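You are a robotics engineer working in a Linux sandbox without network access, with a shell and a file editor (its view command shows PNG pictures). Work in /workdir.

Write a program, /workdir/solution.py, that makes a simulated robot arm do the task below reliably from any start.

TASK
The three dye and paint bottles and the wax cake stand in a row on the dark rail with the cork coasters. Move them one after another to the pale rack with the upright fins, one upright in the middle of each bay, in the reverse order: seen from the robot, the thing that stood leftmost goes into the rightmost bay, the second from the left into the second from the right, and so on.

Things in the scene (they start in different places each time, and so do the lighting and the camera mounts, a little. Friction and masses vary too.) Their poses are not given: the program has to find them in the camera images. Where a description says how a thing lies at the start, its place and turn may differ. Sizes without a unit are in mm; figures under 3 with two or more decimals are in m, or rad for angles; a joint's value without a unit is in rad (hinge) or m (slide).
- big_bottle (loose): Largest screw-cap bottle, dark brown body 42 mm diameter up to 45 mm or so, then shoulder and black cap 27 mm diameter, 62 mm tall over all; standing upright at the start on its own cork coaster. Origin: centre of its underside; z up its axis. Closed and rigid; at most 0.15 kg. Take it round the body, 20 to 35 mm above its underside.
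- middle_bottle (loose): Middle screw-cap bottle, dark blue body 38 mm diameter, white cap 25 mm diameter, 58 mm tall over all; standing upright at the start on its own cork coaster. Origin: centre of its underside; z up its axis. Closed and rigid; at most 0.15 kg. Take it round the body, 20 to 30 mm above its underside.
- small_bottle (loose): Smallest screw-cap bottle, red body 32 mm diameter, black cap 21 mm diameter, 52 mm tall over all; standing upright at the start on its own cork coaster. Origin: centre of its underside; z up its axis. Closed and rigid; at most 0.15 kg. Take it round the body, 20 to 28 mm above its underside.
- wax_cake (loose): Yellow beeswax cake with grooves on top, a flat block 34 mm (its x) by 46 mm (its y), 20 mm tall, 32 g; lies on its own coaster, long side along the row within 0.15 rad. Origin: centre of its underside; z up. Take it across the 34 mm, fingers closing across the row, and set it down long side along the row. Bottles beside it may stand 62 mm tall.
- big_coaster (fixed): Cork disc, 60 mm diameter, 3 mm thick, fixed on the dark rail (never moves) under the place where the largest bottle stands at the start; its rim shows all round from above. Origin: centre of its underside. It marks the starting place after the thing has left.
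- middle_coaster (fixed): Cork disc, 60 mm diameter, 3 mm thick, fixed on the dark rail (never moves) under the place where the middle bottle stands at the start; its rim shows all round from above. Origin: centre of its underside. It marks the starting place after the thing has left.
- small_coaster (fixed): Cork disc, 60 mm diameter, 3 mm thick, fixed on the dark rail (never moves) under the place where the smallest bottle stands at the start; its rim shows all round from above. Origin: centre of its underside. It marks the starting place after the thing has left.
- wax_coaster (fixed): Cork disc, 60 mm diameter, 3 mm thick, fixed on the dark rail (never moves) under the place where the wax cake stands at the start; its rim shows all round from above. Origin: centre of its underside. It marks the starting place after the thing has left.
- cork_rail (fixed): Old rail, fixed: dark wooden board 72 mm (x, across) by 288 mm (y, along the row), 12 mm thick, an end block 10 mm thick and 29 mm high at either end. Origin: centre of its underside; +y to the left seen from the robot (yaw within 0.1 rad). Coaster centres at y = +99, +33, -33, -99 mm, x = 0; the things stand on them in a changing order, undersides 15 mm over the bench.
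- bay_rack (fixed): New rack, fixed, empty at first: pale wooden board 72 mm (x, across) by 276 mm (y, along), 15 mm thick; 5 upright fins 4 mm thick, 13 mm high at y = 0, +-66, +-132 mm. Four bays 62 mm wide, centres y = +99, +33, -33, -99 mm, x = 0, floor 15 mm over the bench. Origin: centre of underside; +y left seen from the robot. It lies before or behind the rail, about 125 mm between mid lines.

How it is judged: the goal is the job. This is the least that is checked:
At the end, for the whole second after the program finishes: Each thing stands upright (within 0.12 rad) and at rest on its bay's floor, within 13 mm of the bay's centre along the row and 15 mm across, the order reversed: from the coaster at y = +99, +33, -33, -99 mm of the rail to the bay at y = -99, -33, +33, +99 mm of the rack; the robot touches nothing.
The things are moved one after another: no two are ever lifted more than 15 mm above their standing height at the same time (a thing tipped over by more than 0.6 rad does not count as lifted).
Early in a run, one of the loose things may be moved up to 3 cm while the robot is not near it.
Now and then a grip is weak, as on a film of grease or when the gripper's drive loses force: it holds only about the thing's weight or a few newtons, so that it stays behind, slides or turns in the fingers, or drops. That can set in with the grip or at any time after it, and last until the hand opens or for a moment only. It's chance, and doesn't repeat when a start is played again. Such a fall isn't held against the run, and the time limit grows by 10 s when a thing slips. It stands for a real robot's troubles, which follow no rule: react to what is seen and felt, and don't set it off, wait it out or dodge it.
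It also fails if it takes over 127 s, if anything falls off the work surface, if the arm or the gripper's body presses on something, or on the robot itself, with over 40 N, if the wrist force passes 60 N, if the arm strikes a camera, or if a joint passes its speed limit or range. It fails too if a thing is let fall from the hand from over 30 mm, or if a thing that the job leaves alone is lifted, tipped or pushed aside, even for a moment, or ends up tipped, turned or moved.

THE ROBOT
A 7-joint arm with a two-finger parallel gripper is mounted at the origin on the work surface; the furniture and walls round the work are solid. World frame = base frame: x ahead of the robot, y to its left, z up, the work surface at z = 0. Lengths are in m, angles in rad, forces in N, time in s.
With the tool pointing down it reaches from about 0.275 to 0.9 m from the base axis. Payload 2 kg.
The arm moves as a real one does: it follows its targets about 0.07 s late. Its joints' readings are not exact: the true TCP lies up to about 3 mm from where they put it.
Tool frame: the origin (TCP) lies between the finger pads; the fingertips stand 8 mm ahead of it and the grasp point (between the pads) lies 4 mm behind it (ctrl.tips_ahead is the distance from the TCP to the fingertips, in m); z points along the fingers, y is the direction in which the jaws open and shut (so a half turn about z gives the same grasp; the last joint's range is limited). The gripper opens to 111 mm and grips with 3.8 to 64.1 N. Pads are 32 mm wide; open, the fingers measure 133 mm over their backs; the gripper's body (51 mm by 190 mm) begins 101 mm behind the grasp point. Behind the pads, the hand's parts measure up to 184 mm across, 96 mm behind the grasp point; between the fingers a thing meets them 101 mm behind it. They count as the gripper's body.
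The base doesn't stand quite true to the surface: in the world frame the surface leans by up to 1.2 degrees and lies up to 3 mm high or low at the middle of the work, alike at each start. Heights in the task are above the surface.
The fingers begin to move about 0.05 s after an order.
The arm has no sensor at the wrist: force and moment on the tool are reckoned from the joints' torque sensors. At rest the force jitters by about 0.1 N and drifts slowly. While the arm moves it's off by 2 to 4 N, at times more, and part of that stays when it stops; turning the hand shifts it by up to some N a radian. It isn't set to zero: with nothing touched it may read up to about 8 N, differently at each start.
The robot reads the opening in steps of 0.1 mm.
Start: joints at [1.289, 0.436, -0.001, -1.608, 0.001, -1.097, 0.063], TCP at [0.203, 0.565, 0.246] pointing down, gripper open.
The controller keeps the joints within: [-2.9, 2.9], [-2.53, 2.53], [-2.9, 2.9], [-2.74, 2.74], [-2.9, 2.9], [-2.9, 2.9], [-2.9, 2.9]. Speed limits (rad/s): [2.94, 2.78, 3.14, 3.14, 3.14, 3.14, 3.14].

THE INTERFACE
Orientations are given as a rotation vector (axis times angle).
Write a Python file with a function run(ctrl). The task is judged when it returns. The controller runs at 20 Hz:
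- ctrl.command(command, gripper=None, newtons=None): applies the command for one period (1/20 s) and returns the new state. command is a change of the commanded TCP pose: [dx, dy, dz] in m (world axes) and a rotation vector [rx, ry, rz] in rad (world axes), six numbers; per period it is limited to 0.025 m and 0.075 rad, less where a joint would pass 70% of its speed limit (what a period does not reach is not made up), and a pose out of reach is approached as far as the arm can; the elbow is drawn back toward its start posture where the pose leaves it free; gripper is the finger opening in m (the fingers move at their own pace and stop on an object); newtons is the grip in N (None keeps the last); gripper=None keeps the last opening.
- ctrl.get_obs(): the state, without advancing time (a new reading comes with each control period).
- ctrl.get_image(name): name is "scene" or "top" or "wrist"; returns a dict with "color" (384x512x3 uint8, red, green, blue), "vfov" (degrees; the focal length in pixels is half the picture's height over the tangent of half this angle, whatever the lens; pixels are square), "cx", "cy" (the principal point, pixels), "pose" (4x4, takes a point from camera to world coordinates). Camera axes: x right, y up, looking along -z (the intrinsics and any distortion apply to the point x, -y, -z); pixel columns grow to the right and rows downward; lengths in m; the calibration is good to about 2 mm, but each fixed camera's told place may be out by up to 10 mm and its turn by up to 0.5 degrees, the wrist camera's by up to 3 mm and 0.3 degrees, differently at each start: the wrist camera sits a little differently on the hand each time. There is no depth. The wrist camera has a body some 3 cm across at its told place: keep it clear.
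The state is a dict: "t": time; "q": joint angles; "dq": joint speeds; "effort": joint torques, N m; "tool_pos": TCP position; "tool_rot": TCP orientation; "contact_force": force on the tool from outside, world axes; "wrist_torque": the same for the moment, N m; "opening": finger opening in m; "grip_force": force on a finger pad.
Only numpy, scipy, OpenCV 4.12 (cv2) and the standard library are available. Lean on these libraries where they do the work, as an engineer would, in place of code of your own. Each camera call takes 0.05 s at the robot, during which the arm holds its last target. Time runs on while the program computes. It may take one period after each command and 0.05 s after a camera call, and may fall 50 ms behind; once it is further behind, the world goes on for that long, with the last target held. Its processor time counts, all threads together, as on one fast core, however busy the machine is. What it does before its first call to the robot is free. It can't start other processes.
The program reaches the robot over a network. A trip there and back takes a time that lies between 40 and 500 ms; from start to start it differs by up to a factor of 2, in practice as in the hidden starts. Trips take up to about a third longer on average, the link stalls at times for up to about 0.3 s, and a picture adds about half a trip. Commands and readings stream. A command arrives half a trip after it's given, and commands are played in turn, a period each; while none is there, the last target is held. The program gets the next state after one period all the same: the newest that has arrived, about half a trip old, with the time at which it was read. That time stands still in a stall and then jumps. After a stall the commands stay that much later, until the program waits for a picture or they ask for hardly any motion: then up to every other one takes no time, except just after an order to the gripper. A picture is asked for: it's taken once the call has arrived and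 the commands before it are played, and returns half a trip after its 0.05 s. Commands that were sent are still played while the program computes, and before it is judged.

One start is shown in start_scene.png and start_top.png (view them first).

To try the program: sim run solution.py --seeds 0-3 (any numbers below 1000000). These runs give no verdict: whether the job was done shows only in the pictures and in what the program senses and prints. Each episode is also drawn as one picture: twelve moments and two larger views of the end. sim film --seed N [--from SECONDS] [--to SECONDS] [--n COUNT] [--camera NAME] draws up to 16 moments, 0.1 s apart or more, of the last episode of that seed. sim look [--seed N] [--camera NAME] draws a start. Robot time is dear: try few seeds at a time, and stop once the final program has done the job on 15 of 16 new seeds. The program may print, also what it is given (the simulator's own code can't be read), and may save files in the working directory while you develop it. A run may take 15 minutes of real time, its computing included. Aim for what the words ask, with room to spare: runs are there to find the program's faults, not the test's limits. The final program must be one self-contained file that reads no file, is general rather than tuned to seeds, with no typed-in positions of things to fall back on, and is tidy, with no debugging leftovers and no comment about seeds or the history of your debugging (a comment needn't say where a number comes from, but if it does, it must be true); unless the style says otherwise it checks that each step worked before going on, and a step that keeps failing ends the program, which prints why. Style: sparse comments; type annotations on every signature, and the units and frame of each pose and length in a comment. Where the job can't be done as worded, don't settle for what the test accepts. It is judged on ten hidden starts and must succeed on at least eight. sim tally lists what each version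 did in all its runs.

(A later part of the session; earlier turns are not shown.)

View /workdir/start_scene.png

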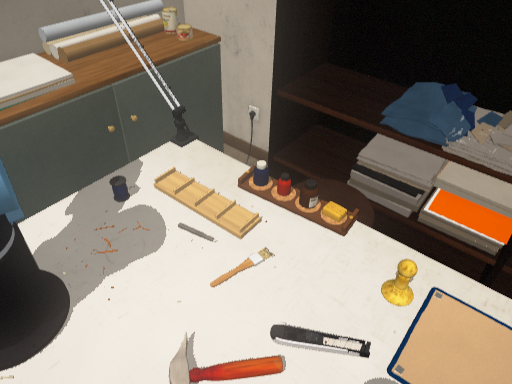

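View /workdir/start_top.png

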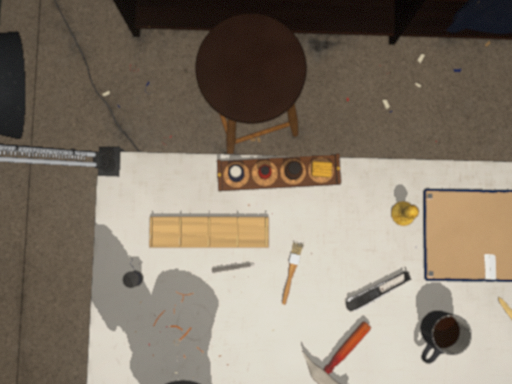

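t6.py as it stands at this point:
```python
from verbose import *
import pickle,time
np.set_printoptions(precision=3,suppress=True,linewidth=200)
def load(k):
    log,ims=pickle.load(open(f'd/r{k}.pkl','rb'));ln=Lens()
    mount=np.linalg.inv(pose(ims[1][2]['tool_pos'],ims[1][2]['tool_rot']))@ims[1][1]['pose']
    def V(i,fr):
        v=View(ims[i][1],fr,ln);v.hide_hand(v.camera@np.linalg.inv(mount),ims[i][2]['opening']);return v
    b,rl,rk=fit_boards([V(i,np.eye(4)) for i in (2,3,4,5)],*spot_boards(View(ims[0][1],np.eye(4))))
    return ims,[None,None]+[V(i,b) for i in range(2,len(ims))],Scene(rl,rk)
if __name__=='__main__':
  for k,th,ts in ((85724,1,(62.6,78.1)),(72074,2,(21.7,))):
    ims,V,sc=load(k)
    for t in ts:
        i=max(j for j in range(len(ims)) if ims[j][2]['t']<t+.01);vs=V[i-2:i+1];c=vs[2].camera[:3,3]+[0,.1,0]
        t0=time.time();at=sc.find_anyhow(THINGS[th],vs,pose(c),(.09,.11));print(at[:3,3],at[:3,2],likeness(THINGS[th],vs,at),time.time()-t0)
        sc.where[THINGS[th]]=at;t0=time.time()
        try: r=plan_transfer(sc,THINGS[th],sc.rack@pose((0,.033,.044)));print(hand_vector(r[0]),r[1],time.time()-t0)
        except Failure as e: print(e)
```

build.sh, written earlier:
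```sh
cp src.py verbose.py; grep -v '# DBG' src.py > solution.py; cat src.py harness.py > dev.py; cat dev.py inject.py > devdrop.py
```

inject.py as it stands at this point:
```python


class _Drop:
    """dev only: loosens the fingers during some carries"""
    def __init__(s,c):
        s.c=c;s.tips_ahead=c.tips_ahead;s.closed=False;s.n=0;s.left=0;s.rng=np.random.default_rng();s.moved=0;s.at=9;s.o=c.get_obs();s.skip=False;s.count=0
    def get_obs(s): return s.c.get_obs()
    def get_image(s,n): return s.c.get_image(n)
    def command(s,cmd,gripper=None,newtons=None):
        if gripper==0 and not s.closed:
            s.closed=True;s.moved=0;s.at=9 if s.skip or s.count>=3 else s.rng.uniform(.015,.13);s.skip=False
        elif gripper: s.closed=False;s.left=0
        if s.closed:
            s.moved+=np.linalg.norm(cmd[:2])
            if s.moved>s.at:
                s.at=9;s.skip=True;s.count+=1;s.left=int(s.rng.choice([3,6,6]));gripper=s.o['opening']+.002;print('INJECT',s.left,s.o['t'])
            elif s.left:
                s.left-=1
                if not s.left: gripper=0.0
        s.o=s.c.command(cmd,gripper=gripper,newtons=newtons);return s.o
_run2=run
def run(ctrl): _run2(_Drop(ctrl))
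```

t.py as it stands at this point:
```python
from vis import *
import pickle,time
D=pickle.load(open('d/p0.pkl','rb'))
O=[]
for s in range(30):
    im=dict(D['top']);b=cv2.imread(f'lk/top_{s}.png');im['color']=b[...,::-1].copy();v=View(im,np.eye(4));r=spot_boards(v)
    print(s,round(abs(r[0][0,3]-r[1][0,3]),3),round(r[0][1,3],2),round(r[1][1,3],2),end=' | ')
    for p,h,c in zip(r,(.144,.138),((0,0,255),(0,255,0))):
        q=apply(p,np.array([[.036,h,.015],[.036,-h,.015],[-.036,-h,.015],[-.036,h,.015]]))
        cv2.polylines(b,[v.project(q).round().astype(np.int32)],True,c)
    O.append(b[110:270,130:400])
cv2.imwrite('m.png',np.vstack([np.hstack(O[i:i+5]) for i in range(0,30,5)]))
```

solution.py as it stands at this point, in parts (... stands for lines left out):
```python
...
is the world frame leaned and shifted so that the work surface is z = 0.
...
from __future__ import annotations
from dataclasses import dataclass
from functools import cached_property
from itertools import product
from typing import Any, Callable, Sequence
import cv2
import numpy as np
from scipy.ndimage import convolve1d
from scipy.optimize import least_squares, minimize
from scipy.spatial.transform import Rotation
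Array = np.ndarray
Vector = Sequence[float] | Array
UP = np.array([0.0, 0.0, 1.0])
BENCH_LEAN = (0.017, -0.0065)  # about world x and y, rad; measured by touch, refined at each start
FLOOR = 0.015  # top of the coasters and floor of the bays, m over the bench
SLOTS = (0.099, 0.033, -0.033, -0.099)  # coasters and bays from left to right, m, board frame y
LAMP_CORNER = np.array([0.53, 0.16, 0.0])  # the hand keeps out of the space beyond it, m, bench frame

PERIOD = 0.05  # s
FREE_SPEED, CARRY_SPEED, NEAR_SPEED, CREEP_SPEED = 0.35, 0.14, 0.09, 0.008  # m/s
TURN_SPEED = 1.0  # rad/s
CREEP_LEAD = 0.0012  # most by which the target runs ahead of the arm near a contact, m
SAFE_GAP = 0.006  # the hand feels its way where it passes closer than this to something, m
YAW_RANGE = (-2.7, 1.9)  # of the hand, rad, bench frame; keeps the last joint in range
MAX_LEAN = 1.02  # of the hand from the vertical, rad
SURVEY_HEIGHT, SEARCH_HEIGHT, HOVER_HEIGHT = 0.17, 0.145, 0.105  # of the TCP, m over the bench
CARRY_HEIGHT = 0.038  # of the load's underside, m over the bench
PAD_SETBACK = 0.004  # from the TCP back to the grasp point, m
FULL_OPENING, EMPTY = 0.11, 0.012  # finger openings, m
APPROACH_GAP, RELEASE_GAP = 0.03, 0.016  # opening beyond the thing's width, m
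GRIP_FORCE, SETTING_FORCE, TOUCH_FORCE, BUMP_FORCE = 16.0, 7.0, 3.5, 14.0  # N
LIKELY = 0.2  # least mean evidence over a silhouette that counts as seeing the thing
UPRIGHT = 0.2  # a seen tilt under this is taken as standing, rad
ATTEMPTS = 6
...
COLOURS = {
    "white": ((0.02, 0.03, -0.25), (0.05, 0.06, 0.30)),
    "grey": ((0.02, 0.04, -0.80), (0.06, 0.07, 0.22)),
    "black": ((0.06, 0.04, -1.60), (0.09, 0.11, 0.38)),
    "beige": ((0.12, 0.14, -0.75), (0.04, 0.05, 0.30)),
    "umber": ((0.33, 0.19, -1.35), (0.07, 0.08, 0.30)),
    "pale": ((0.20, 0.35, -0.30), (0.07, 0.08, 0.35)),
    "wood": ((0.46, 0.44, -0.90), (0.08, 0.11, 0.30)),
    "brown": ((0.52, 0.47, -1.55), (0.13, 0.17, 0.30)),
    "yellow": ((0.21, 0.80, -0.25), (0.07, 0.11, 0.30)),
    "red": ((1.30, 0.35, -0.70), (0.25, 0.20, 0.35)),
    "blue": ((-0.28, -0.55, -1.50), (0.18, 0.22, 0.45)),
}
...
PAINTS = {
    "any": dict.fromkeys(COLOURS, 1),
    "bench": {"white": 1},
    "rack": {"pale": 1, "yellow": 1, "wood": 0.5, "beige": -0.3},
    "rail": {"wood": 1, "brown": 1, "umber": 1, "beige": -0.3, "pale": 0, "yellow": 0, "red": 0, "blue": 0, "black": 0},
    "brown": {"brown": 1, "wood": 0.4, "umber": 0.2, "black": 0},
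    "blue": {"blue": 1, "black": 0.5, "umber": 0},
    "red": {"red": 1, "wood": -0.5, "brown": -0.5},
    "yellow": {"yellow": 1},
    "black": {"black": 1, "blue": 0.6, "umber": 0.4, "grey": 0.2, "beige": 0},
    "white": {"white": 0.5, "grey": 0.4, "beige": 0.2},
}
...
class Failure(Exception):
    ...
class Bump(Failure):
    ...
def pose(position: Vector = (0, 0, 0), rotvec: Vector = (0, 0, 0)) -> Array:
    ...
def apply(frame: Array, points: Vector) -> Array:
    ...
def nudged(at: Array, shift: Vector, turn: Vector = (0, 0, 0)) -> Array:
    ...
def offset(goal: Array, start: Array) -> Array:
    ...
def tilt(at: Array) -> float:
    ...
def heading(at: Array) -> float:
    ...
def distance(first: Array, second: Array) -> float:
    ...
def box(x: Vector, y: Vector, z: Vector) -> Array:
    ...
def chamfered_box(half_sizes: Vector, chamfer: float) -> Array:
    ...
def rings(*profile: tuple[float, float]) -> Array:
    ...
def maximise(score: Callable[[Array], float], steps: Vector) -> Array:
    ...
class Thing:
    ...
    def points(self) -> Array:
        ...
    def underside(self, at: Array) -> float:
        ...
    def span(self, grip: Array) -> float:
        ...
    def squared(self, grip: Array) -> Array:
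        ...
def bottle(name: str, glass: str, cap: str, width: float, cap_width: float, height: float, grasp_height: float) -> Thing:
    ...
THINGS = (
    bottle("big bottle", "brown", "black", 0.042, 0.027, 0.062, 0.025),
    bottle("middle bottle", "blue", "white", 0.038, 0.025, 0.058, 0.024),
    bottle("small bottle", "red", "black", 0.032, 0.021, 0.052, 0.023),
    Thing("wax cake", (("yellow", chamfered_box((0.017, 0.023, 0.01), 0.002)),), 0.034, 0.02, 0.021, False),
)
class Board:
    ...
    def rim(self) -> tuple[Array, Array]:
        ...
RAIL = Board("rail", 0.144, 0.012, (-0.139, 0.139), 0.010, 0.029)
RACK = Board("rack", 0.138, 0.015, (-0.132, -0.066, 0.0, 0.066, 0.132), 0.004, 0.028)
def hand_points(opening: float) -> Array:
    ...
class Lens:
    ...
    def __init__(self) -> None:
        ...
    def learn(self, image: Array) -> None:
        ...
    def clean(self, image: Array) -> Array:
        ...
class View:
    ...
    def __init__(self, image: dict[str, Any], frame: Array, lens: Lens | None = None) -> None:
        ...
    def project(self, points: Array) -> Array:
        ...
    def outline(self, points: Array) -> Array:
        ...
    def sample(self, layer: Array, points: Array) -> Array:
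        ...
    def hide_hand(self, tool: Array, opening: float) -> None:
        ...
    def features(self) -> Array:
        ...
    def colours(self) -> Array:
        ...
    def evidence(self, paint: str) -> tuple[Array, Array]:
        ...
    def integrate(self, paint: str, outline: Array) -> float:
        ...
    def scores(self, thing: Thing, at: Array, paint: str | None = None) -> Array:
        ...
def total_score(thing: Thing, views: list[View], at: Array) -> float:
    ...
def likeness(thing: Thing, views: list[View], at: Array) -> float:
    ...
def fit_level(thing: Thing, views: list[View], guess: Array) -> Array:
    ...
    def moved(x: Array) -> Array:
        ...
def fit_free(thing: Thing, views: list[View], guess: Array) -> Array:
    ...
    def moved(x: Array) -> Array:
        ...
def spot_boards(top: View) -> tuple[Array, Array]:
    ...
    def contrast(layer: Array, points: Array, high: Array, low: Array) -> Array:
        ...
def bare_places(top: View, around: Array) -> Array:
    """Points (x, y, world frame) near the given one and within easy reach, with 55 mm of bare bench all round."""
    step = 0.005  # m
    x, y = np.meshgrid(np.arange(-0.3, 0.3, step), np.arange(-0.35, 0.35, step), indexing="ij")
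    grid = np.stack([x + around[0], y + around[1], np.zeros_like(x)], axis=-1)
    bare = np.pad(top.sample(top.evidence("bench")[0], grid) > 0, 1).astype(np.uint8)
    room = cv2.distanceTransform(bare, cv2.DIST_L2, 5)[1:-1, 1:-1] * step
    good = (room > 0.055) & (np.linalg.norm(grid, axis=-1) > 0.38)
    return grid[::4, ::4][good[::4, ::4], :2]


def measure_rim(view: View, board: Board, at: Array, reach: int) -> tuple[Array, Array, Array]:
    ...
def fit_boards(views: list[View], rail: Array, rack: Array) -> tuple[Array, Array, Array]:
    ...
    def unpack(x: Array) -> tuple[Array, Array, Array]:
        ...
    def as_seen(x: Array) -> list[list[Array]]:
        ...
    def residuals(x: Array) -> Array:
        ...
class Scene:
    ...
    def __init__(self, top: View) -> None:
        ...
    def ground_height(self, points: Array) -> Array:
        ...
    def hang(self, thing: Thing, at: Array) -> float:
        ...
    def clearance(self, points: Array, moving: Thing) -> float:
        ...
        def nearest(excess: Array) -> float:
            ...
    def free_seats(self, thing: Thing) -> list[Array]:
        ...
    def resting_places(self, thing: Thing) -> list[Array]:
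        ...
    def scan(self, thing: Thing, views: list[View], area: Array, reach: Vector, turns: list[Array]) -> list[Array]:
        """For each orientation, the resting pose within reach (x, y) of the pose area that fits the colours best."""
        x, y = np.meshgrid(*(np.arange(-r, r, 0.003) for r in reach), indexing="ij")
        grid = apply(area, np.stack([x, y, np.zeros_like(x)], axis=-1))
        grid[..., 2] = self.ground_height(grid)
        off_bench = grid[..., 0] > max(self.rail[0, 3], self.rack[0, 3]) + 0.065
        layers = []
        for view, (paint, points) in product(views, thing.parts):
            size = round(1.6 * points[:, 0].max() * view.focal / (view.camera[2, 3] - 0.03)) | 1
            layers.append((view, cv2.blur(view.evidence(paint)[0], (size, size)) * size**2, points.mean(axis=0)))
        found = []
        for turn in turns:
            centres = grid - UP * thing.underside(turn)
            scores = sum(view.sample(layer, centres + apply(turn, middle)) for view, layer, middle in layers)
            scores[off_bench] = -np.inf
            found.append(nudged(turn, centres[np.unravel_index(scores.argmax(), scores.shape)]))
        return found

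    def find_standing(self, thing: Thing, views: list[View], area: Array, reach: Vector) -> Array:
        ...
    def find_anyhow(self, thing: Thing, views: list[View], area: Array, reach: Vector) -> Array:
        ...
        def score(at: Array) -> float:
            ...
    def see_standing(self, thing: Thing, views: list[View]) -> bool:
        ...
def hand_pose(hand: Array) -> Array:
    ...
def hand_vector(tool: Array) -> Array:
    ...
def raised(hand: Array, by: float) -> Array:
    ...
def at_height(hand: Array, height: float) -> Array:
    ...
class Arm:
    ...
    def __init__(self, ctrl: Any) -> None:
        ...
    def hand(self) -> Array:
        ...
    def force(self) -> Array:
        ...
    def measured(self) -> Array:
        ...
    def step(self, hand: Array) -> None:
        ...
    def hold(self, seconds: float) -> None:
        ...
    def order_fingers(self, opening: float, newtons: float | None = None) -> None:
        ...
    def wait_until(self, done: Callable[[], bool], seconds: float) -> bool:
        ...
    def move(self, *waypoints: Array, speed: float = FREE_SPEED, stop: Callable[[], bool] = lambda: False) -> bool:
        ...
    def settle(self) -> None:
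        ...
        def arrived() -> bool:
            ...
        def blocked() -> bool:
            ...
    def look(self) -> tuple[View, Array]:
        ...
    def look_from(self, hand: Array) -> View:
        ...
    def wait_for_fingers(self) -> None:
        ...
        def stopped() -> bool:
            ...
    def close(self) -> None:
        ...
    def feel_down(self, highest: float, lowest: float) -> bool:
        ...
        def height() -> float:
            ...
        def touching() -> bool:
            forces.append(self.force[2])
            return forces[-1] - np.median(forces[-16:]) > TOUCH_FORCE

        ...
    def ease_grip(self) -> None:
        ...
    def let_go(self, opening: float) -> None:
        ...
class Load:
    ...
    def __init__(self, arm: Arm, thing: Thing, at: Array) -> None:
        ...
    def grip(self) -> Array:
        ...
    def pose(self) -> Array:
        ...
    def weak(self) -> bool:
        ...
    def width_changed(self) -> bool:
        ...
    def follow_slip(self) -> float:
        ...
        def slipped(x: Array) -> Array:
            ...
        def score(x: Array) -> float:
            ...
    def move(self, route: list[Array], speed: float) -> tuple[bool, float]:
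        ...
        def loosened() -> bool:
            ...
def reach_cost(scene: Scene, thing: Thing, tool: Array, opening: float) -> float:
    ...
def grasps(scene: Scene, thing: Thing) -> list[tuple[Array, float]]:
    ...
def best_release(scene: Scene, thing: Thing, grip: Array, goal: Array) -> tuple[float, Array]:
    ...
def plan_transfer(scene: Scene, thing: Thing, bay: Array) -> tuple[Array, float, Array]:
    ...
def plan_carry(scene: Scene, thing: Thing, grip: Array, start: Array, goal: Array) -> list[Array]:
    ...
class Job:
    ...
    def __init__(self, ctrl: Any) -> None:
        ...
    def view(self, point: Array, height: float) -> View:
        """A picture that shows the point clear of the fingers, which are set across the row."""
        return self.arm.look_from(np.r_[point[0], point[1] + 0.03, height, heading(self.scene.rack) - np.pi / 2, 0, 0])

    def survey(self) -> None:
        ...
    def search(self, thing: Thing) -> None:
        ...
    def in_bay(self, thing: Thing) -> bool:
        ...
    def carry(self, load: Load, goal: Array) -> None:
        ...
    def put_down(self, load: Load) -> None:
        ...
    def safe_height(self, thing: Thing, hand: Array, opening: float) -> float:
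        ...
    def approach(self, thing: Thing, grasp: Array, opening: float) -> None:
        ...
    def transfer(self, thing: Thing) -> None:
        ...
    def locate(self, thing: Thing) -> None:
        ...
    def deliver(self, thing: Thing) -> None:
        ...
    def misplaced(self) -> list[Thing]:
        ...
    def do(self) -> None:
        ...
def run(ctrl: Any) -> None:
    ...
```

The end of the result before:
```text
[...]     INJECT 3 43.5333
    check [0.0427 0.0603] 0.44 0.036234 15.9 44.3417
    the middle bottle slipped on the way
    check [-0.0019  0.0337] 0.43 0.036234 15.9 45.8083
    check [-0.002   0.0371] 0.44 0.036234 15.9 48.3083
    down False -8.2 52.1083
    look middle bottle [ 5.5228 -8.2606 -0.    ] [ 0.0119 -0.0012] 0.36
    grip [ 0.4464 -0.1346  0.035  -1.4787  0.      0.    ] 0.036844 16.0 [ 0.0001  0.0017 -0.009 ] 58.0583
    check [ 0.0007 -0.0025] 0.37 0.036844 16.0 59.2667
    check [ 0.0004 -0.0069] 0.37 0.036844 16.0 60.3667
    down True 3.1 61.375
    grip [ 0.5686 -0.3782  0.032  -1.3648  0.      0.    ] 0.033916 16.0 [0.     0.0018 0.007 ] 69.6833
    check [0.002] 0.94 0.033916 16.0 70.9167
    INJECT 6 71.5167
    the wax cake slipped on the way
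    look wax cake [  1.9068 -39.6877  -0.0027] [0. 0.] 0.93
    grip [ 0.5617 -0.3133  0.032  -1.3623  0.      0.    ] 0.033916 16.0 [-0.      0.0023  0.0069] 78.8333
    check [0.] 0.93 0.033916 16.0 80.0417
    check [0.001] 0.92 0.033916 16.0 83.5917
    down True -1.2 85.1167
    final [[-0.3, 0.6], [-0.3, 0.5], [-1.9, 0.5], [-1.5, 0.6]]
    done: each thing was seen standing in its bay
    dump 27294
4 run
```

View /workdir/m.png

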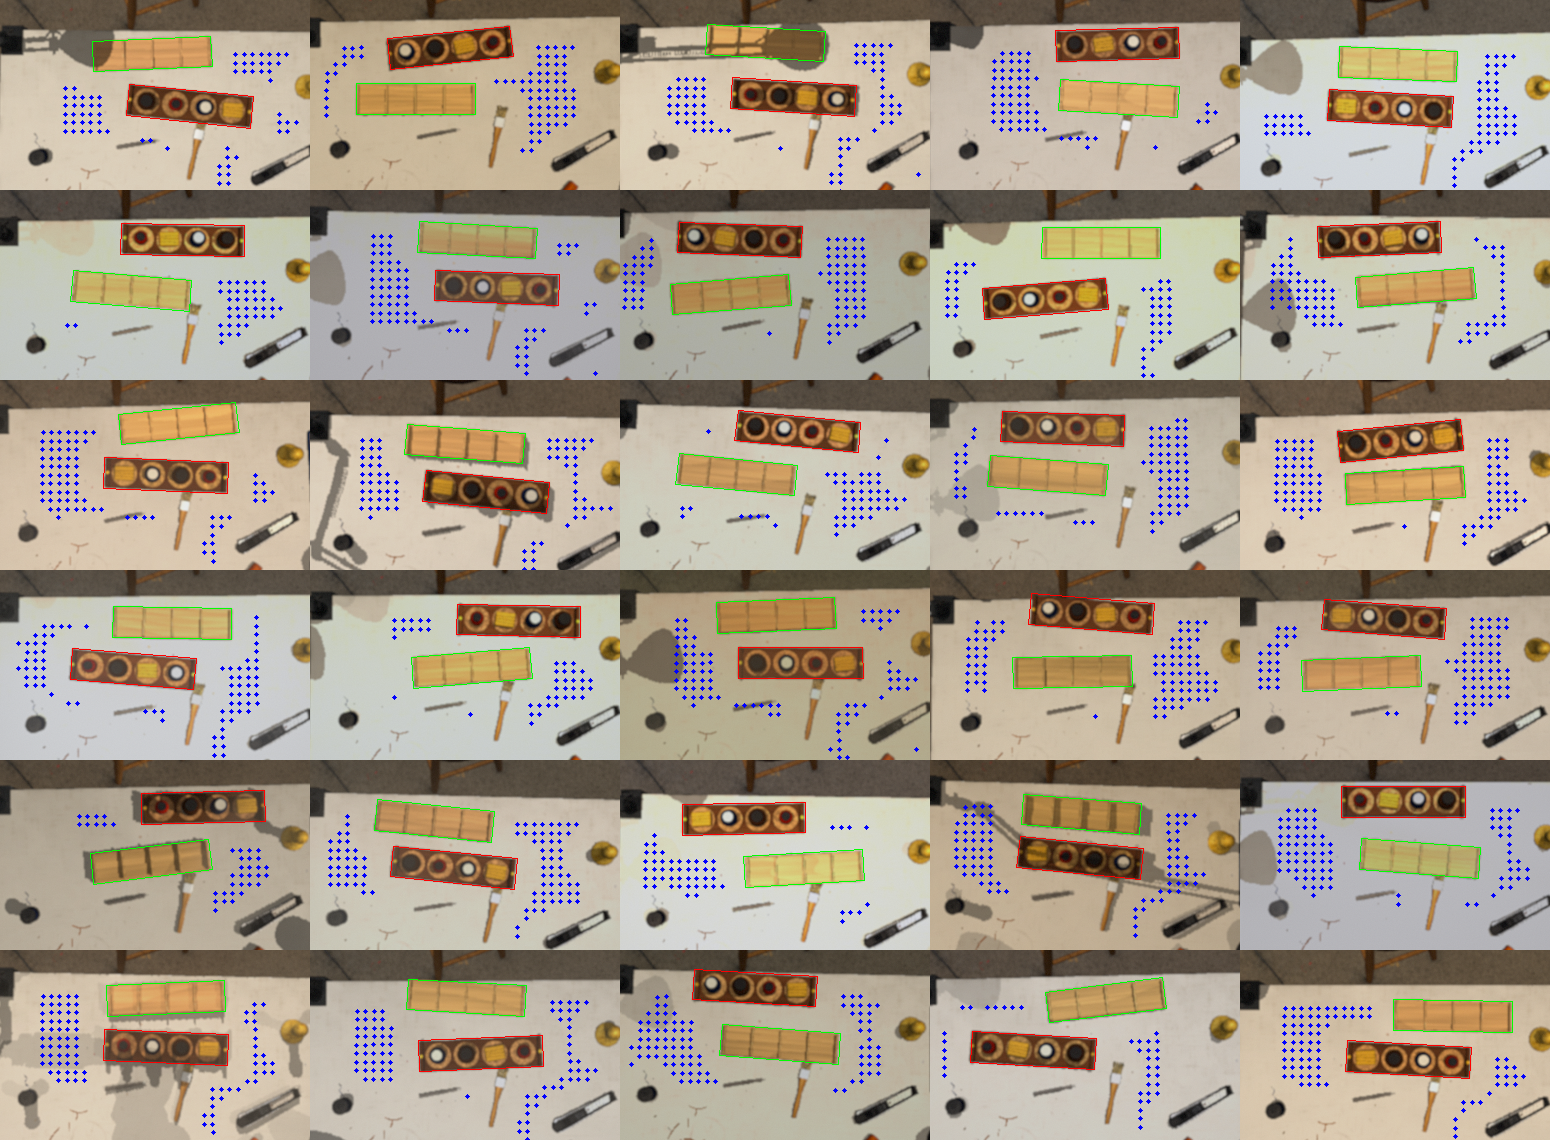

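```bash
cd /workdir; sim film --seed 34 --from 16.4 --to 19.4 --n 12 --camera scene; python3 - <<'E'
import pickle,numpy as np
np.set_printoptions(precision=1,suppress=True,linewidth=250)
log,ims=pickle.load(open(f'd/r15016.pkl','rb'))
p=ims[0][2]['tool_pos'].copy()
for i,(c,g,n,o) in enumerate(log):
    p=p+c[:3]
    if 25.5<o['t']<39.5 and i%8==0: print(round(o['t'],2),p*1000,(o['tool_pos']-p)*1000,o['contact_force'],o['q'])
from t6 import *
ims,V,sc=load(70425)
O=[]
for v in V[2:6]:
    im=np.clip(v.rgb[...,::-1]*200,0,255).astype(np.uint8).copy()
    for B,at in ((RAIL,sc.rail),(RACK,sc.rack)):
        pts,n,seen=measure_rim(v,B,at,7);px=v.project(apply(at,pts));q=px+n*(seen-(px*n).sum(1))[:,None]
        for a,b in zip(px,q): cv2.circle(im,tuple(b.round().astype(int).tolist()),1,(0,255,0),-1)
    O.append(im)
cv2.imwrite('m.png',np.vstack([np.hstack(O[:2]),np.hstack(O[2:])]))
E
```

View /workdir/pics/part_6_34.png

View /workdir/m.png

```text
picture: /workdir/pics/part_6_34.png
25.9 [ 498.5 -139.    93.2] [ 0.7  0.7 13.1] [ 0.7 -0.2  2.5] [-0.2  0.4 -0.1 -2.5 -0.6  0.3  0.4]
26.3 [ 498.8 -138.4   57.3] [ 0.2  0.2 24. ] [0.2 0.  3.5] [-0.2  0.5 -0.1 -2.5 -0.4  0.4  0.3]
26.7 [ 498.9 -138.    37.2] [-0.2  0.1  7.9] [0.5 0.9 3.5] [-0.2  0.6 -0.1 -2.5 -0.3  0.5  0.1]
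27.1 [ 498.9 -138.    35.6] [ 0.5 -0.2  2. ] [0.1 0.8 3.4] [-0.3  0.6 -0.  -2.5 -0.3  0.5  0.1]
27.49 [ 498.9 -138.    34.4] [-0.1  0.1  0.8] [-0.2  0.3  3.1] [-0.3  0.6  0.  -2.5 -0.3  0.5  0.1]
27.88 [ 498.9 -138.    33.3] [ 0.3 -0.1  0.9] [-0.2  0.6  3.5] [-0.3  0.6  0.  -2.5 -0.2  0.5  0. ]
28.29 [ 498.9 -137.9   31.7] [ 0.1 -0.1  1.1] [-0.5  0.8  3.2] [-0.3  0.6  0.1 -2.5 -0.2  0.5 -0. ]
28.7 [ 498.9 -137.9   30.2] [ 0. -0.  1.] [-0.3  0.7  3.2] [-0.4  0.6  0.1 -2.5 -0.2  0.5 -0. ]
29.1 [ 499.  -137.9   29.2] [ 0.4 -0.1  1. ] [-0.2  0.8  4. ] [-0.4  0.6  0.1 -2.5 -0.1  0.5 -0.1]
29.5 [ 499.  -137.9   28.3] [ 0.6 -0.2  1.1] [0.1 1.1 6.1] [-0.4  0.6  0.1 -2.5 -0.1  0.5 -0.1]
29.89 [ 499.  -137.9   27.4] [ 0.9 -0.2  1.1] [0.6 0.9 9.1] [-0.4  0.6  0.1 -2.5 -0.1  0.5 -0.1]
30.3 [ 499.  -137.9   26.8] [ 1.2 -0.3  1.1] [1.1 0.7 9.5] [-0.4  0.6  0.2 -2.5 -0.1  0.5 -0.1]
30.69 [ 499.  -137.8   26.3] [ 1.5 -0.3  1.2] [ 1.1  0.8 10.1] [-0.4  0.6  0.2 -2.5 -0.1  0.5 -0.1]
31.1 [ 499.  -137.8   25.9] [ 1.7 -0.3  1.2] [ 1.2  0.7 10.8] [-0.4  0.6  0.2 -2.5 -0.1  0.5 -0.1]
31.5 [ 499.  -137.8   25.5] [ 1.9 -0.4  1.2] [ 1.4  1.  11.2] [-0.4  0.6  0.2 -2.5 -0.1  0.5 -0.1]
31.88 [ 499.  -137.8   25.2] [ 2.  -0.4  1.2] [ 1.3  1.1 11.8] [-0.4  0.6  0.2 -2.5 -0.1  0.5 -0.2]
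32.3 [ 499.  -137.8   25. ] [ 2.2 -0.4  1.2] [ 1.4  1.  11.9] [-0.4  0.6  0.2 -2.5 -0.1  0.5 -0.2]
32.69 [ 499.  -137.8   24.8] [ 2.3 -0.4  1.2] [ 1.2  1.1 13.1] [-0.4  0.6  0.2 -2.5 -0.1  0.5 -0.2]
32.99 [ 499.  -137.8   24.6] [ 2.4 -0.4  1.2] [ 1.5  0.8 12.5] [-0.4  0.6  0.2 -2.5 -0.   0.5 -0.2]
33.49 [ 499.  -137.8   24.4] [ 2.4 -0.5  1.2] [ 1.7  0.8 12.6] [-0.4  0.6  0.2 -2.5 -0.   0.5 -0.2]
33.9 [ 499.  -137.8   24.3] [ 2.5 -0.5  1.2] [ 1.5  1.1 13.5] [-0.4  0.6  0.2 -2.5 -0.   0.5 -0.2]
34.29 [ 499.  -137.8   24.2] [ 2.6 -0.5  1.2] [ 1.5  1.1 14.2] [-0.5  0.6  0.2 -2.5 -0.   0.5 -0.2]
34.7 [ 499.  -137.8   24. ] [ 2.6 -0.5  1.2] [ 1.4  0.9 14.5] [-0.5  0.6  0.2 -2.5 -0.   0.5 -0.2]
35.1 [ 499.  -137.8   23.9] [ 2.7 -0.5  1.2] [ 1.4  0.9 14.6] [-0.5  0.6  0.2 -2.5 -0.   0.5 -0.2]
35.49 [ 499.  -137.8   23.9] [ 2.7 -0.5  1.2] [ 1.8  0.7 14.6] [-0.5  0.6  0.2 -2.5 -0.   0.5 -0.2]
35.9 [ 499.  -137.8   23.8] [ 2.8 -0.5  1.2] [ 1.7  0.8 14.6] [-0.5  0.6  0.2 -2.5 -0.   0.5 -0.2]
36.3 [ 499.  -137.8   23.7] [ 2.8 -0.5  1.2] [ 2.   0.5 14.2] [-0.5  0.6  0.2 -2.5 -0.   0.5 -0.2]
36.7 [ 499.  -137.8   23.7] [ 2.9 -0.5  1.2] [ 1.7  0.5 14.9] [-0.5  0.6  0.2 -2.5 -0.   0.5 -0.2]
37.09 [ 499.  -137.8   23.6] [ 2.9 -0.5  1.2] [ 2.3  0.4 14.1] [-0.5  0.6  0.2 -2.5 -0.   0.5 -0.2]
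37.49 [ 499.  -137.8   23.6] [ 2.9 -0.6  1.2] [ 1.8  0.6 14.9] [-0.5  0.6  0.2 -2.5 -0.   0.5 -0.2]
37.9 [ 499.  -137.8   23.5] [ 2.9 -0.6  1.2] [ 1.9  0.7 15.6] [-0.5  0.6  0.2 -2.5 -0.   0.5 -0.2]
38.3 [ 499.  -137.8   23.5] [ 2.9 -0.5  1.2] [ 2.2  0.4 14.6] [-0.5  0.6  0.2 -2.5 -0.   0.5 -0.2]
38.7 [ 499.  -137.8   23.5] [ 3.  -0.6  1.2] [ 1.9  0.5 14.9] [-0.5  0.6  0.2 -2.5 -0.   0.5 -0.2]
39.1 [ 499.  -137.8   23.5] [ 3.  -0.6  1.2] [ 2.   0.8 15.2] [-0.5  0.6  0.2 -2.5 -0.   0.5 -0.2]
boards [    0.     17.1    -6.8     7.2     6.4     6.1     7.4     7.1     9.3 -1268.3 -1007.     -1.3     9.3     7.4] [43, 65, 38, 65, 61, 40, 62, 20]
Traceback (most recent call last):
  File "<stdin>", line 9, in <module>
  File "/workdir/t6.py", line 10, in load
    return ims,[None,None]+[V(i,b) for i in range(2,len(ims))],Scene(rl,rk)
                                                               ~~~~~^^^^^^^
TypeError: Scene.__init__() takes 2 positional arguments but 3 were given
```

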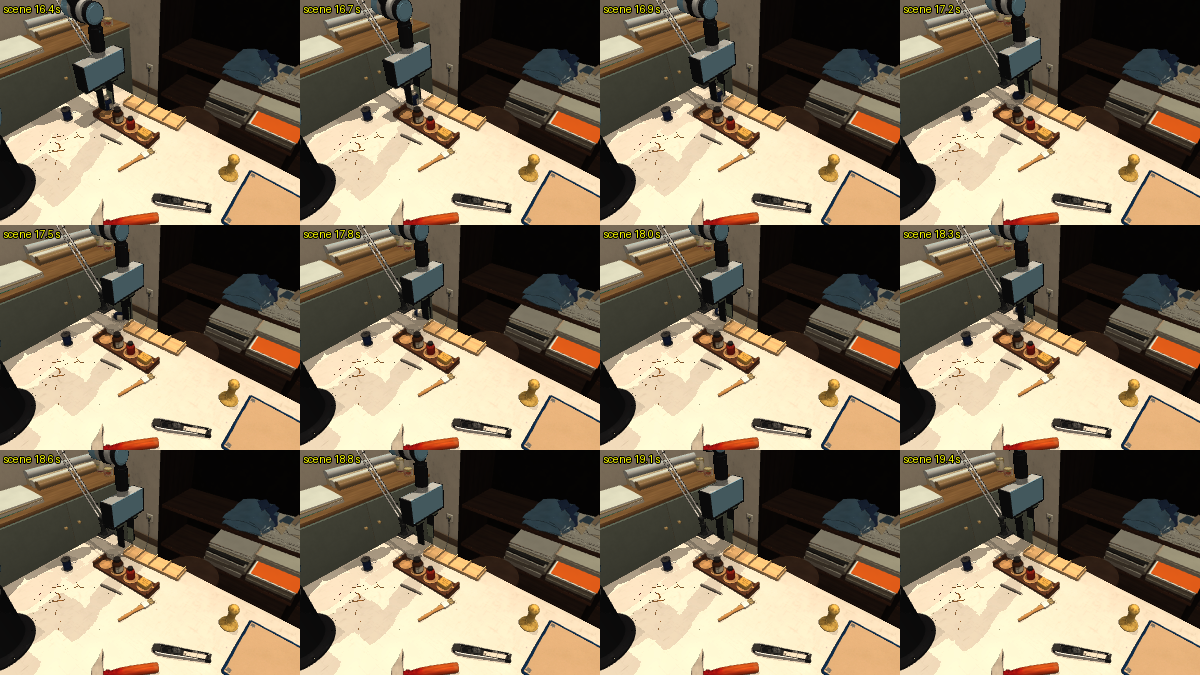

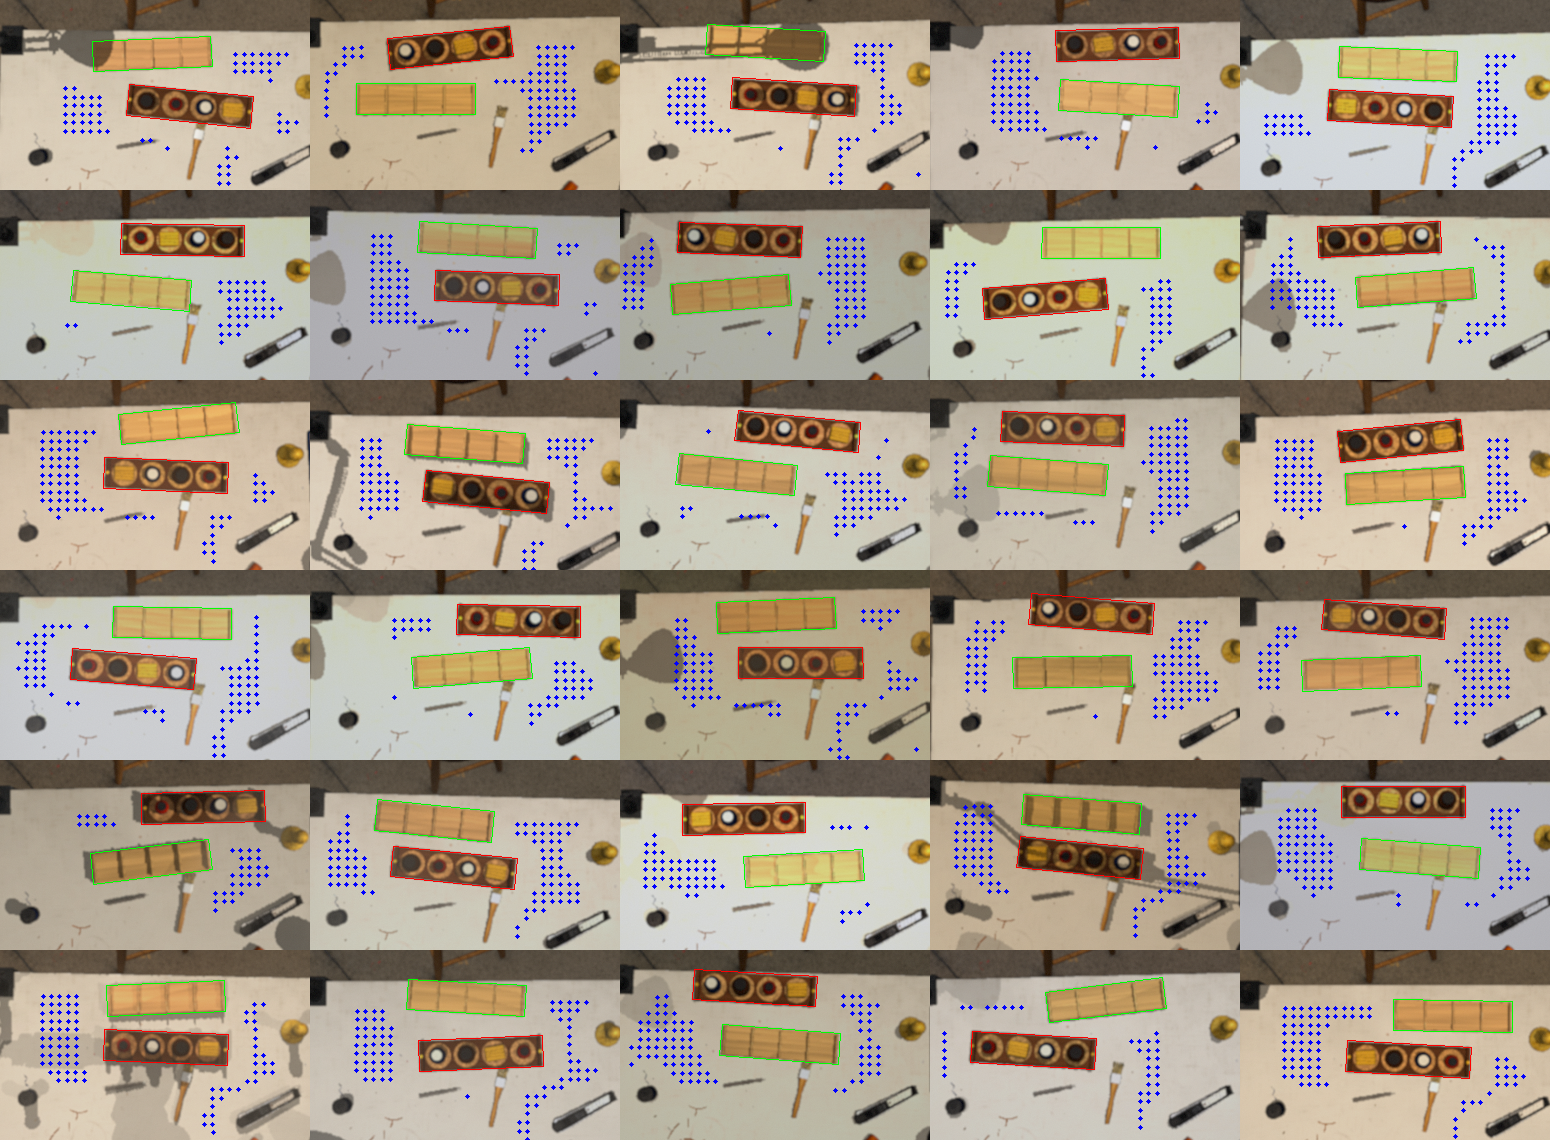

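```bash
cd /workdir; python3 - <<'E'
s=open('/workdir/src.py').read()
def rep(a,b):
    global s
    assert s.count(a)==1,(s.count(a),a)
    s=s.replace(a,b)
rep("return forces[-1] - np.median(forces[-16:]) > TOUCH_FORCE","return forces[-1] > min(np.median(forces[-16:]) + TOUCH_FORCE, forces[0] + 2 * TOUCH_FORCE)")
rep("0.35, 0.14, 0.09, 0.008","0.35, 0.12, 0.09, 0.008")
rep('''        return self.arm.look_from(np.r_[point[0], point[1] + 0.03, height,''','''        y = min(point[1] + 0.03, LAMP_CORNER[1] - 0.04)
        return self.arm.look_from(np.r_[point[0], y, height,''')
rep('''        off_bench = grid[..., 0] > max(self.rail[0, 3], self.rack[0, 3]) + 0.065
''','''        off_bench = grid[..., 0] > max(self.rail[0, 3], self.rack[0, 3]) + 0.065
        at_lamp = np.all(grid[..., :2] > LAMP_CORNER[:2] - 0.02, axis=-1)
''')
rep("scores[off_bench] =","scores[off_bench | at_lamp] =")
rep('''    bare = np.pad(top.sample(top.evidence("bench")[0], grid) > 0, 1).astype(np.uint8)
''','''    lit_white = np.minimum(top.evidence("bench")[0], top.features[2] + 0.22)
    bare = np.pad(top.sample(lit_white, grid) > 0, 1).astype(np.uint8)
''')
open('/workdir/src.py','w').write(s)
s=open('inject.py').read()
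s=s.replace("s.moved+=np.linalg.norm(cmd[:2])","s.moved+=abs(cmd[0])").replace("if s.moved>s.at:","if s.moved>.05 and s.count==0 and abs(s.o['opening']-.034)<.001:").replace("s.rng.choice([3,6,6])","6")
open('injwax.py','w').write(s)
s=open('t6.py').read().replace("Scene(rl,rk)","mk(ims,rl,rk)").replace("def load","def mk(ims,a,b):\n    s=Scene(View(ims[0][1],np.eye(4)));s.rail,s.rack=a,b;return s\ndef load");open('t6.py','w').write(s)
E
echo 'cat dev.py injwax.py > devwax.py' >> build.sh; sh build.sh; python3 - <<'E'
from t6 import *
D=pickle.load(open('d/p0.pkl','rb'));n=[]
for s in range(30):
    im=dict(D['top']);im['color']=cv2.imread(f'lk/top_{s}.png')[...,::-1].copy();sc=Scene(View(im,np.eye(4)));n.append((len(sc.bare),int((np.hypot(*(sc.bare-[.36,-.1]).T)<.06).sum())))
print(n)
ims,V,sc=load(70425)
O=[]
for v in V[2:6]:
    im=np.clip(v.rgb[...,::-1]*200,0,255).astype(np.uint8).copy()
    for B,at in ((RAIL,sc.rail),(RACK,sc.rack)):
        pts,n,seen=measure_rim(v,B,at,10);px=v.project(apply(at,pts));q=px+n*(seen-(px*n).sum(1))[:,None]
        for a,b in zip(px,q): cv2.circle(im,tuple(b.round().astype(int).tolist()),1,(0,255,0),-1)
    O.append(im)
cv2.imwrite('m.png',np.vstack([np.hstack(O[:2]),np.hstack(O[2:])]))
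E
sim run devwax.py --seeds 32,23 > o; grep -v -e picture -e survey o | cut -c1-150 | grep -v 'look.*\[-\?[ 0-1]\?[0-3]\.[0-9]* *-\?[0-3]\.[0-9]* '
```

View /workdir/m.png

```text
[(50, 0), (73, 0), (57, 0), (54, 0), (58, 0), (39, 0), (59, 0), (69, 0), (40, 0), (37, 0), (65, 0), (52, 0), (41, 0), (63, 0), (83, 0), (65, 0), (39, 0), (35, 0), (73, 0), (77, 0), (29, 0), (84, 0), (49, 0), (33, 0), (69, 0), (70, 0), (67, 0), (79, 0), (32, 0), (70, 0)]
boards [    0.     17.1    -6.8     7.2     6.4     6.1     7.4     7.1     9.3 -1268.3 -1007.     -1.3     9.3     7.4] [43, 65, 38, 65, 61, 40, 62, 20]
seed 32: ran (87.69 s, 2.82 s of it while the program computed)
  peaks (forces smoothed over 0.04 s; joint_speed as a share of its limit): {'wrist_N': 15.4, 'joint_speed': 0.31}
  printed:
    boards [    2.1    16.9    -6.3     2.1   -15.9    12.6     2.2   -16.5     3.  -1363.6 -1308.9    -0.2    -0.5     0. ] [47, 58, 47, 68, 67, 51, 
    grip [ 0.5681 -0.0422  0.035  -1.5982  0.      0.    ] 0.037087999999999996 16.0 [-0.0003  0.0007 -0.0091] 12.4917
    check [-0.0016 -0.0245] 0.41 0.037087999999999996 16.0 13.55
    route 4 [ 0.4389 -0.0478  0.0579 -1.5278  0.     -0.    ] [ 0.4496 -0.2957  0.0579 -1.5278  0.     -0.    ]
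    check [ 0.0002 -0.0153] 0.34 0.037087999999999996 16.0 17.525
    down True -1.2 18.9833
    grip [ 0.5657 -0.1084  0.032  -1.5069  0.      0.    ] 0.033916 16.0 [-0.      0.001   0.0068] 26.4083
    check [0.] 0.98 0.033916 16.0 27.475
    route 4 [ 0.4417 -0.1137  0.0548 -1.5278  0.0006 -0.    ] [ 0.4467 -0.2295  0.0548 -1.5278  0.0006 -0.    ]
    INJECT 6 28.075
    the wax cake slipped on the way
    look wax cake [ 36.1372   0.7924 -15.0033] [0. 0.] 0.88
    grip [ 0.5069 -0.1113  0.017  -0.0318  0.     -0.    ] 0.045871999999999996 16.0 [ 0.0049 -0.0001  0.0074] 36.2833
    check [-0.0015] 0.89 0.045871999999999996 16.0 37.4833
    route 4 [ 0.5069 -0.1113  0.0554 -0.0318  0.     -0.    ] [ 0.4583  0.0247  0.0404  0.043  -0.0013 -0.    ]
    check [0.0012] 0.9 0.045871999999999996 16.0 39.8083
    down True -1.1 41.4167
    grip [ 0.4621  0.025   0.017  -1.5296  0.      0.    ] 0.033916 16.0 [0.0003 0.0012 0.007 ] 49.2833
    check [0.0003] 0.93 0.033916 16.0 50.4917
    route 4 [ 0.4621  0.025   0.055  -1.5296  0.      0.    ] [ 0.4467 -0.2292  0.055  -1.5278  0.     -0.    ]
    check [0.0005] 0.96 0.033916 16.0 53.6083
    down False -8.3 56.8583
    look small bottle [-24.0793 -58.8908 -15.    ] [0. 0.] 0.0
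    grip [ 0.5638 -0.1742  0.036  -1.5982  0.      0.    ] 0.040992 16.0 [ 0.      0.0008 -0.0101] 63.625
    check [-0.001  -0.0246] 0.63 0.040992 16.0 64.6917
    route 4 [ 0.5638 -0.1742  0.0589 -1.5982  0.      0.    ] [ 0.4439 -0.1635  0.0589 -1.5278  0.0001 -0.    ]
    check [-0.0007 -0.0195] 0.68 0.040992 16.0 66.6667
    down True -3.7 68.775
    grip [ 0.5615 -0.2407  0.034  -1.5982  0.      0.    ] 0.03111 16.0 [-0.0004  0.0006 -0.0071] 75.475
    check [-0.0005 -0.0206] 0.67 0.03111 16.0 76.5417
    route 4 [ 0.5615 -0.2407  0.0569 -1.5982  0.      0.    ] [ 0.441  -0.098   0.0569 -1.5278  0.     -0.    ]
    check [-0.0008 -0.0236] 0.67 0.03111 16.0 79.575
    down True -1.3 81.075
    final [[0.2, -0.1], [-0.1, 0.4], [-0.6, 0.4], [-0.3, 0.5]]
    done: each thing was seen standing in its bay
    dump 28769
seed 23: ran (19.95 s, 1.35 s of it while the program computed)
  peaks (forces smoothed over 0.04 s; joint_speed as a share of its limit): {'wrist_N': 1.92, 'joint_speed': 0.26}
  printed:
    boards [    2.9    17.1    -6.6     0.1     7.5    11.2    -0.6     8.8    11.9 -1240.9 -1006.     -2.1     0.6     2.7] [44, 65, 49, 64, 60, 52, 
    grip [ 0.4518 -0.0645  0.032  -1.517   0.      0.    ] 0.033916 15.9 [0.     0.0011 0.0071] 13.3667
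    check [-0.] 0.97 0.033916 15.9 14.4333
    route 4 [ 0.5536 -0.0694  0.0551 -1.6189 -0.      0.    ] [ 0.5443 -0.2631  0.0551 -1.6189 -0.      0.    ]
    INJECT 6 15.0417
    the wax cake slipped on the way
    look wax cake [-25.0452  -0.7057 -15.0002] [0. 0.] 0.98
    stopped: no room for the hand to take the wax cake
    dump 93833
2 run
```

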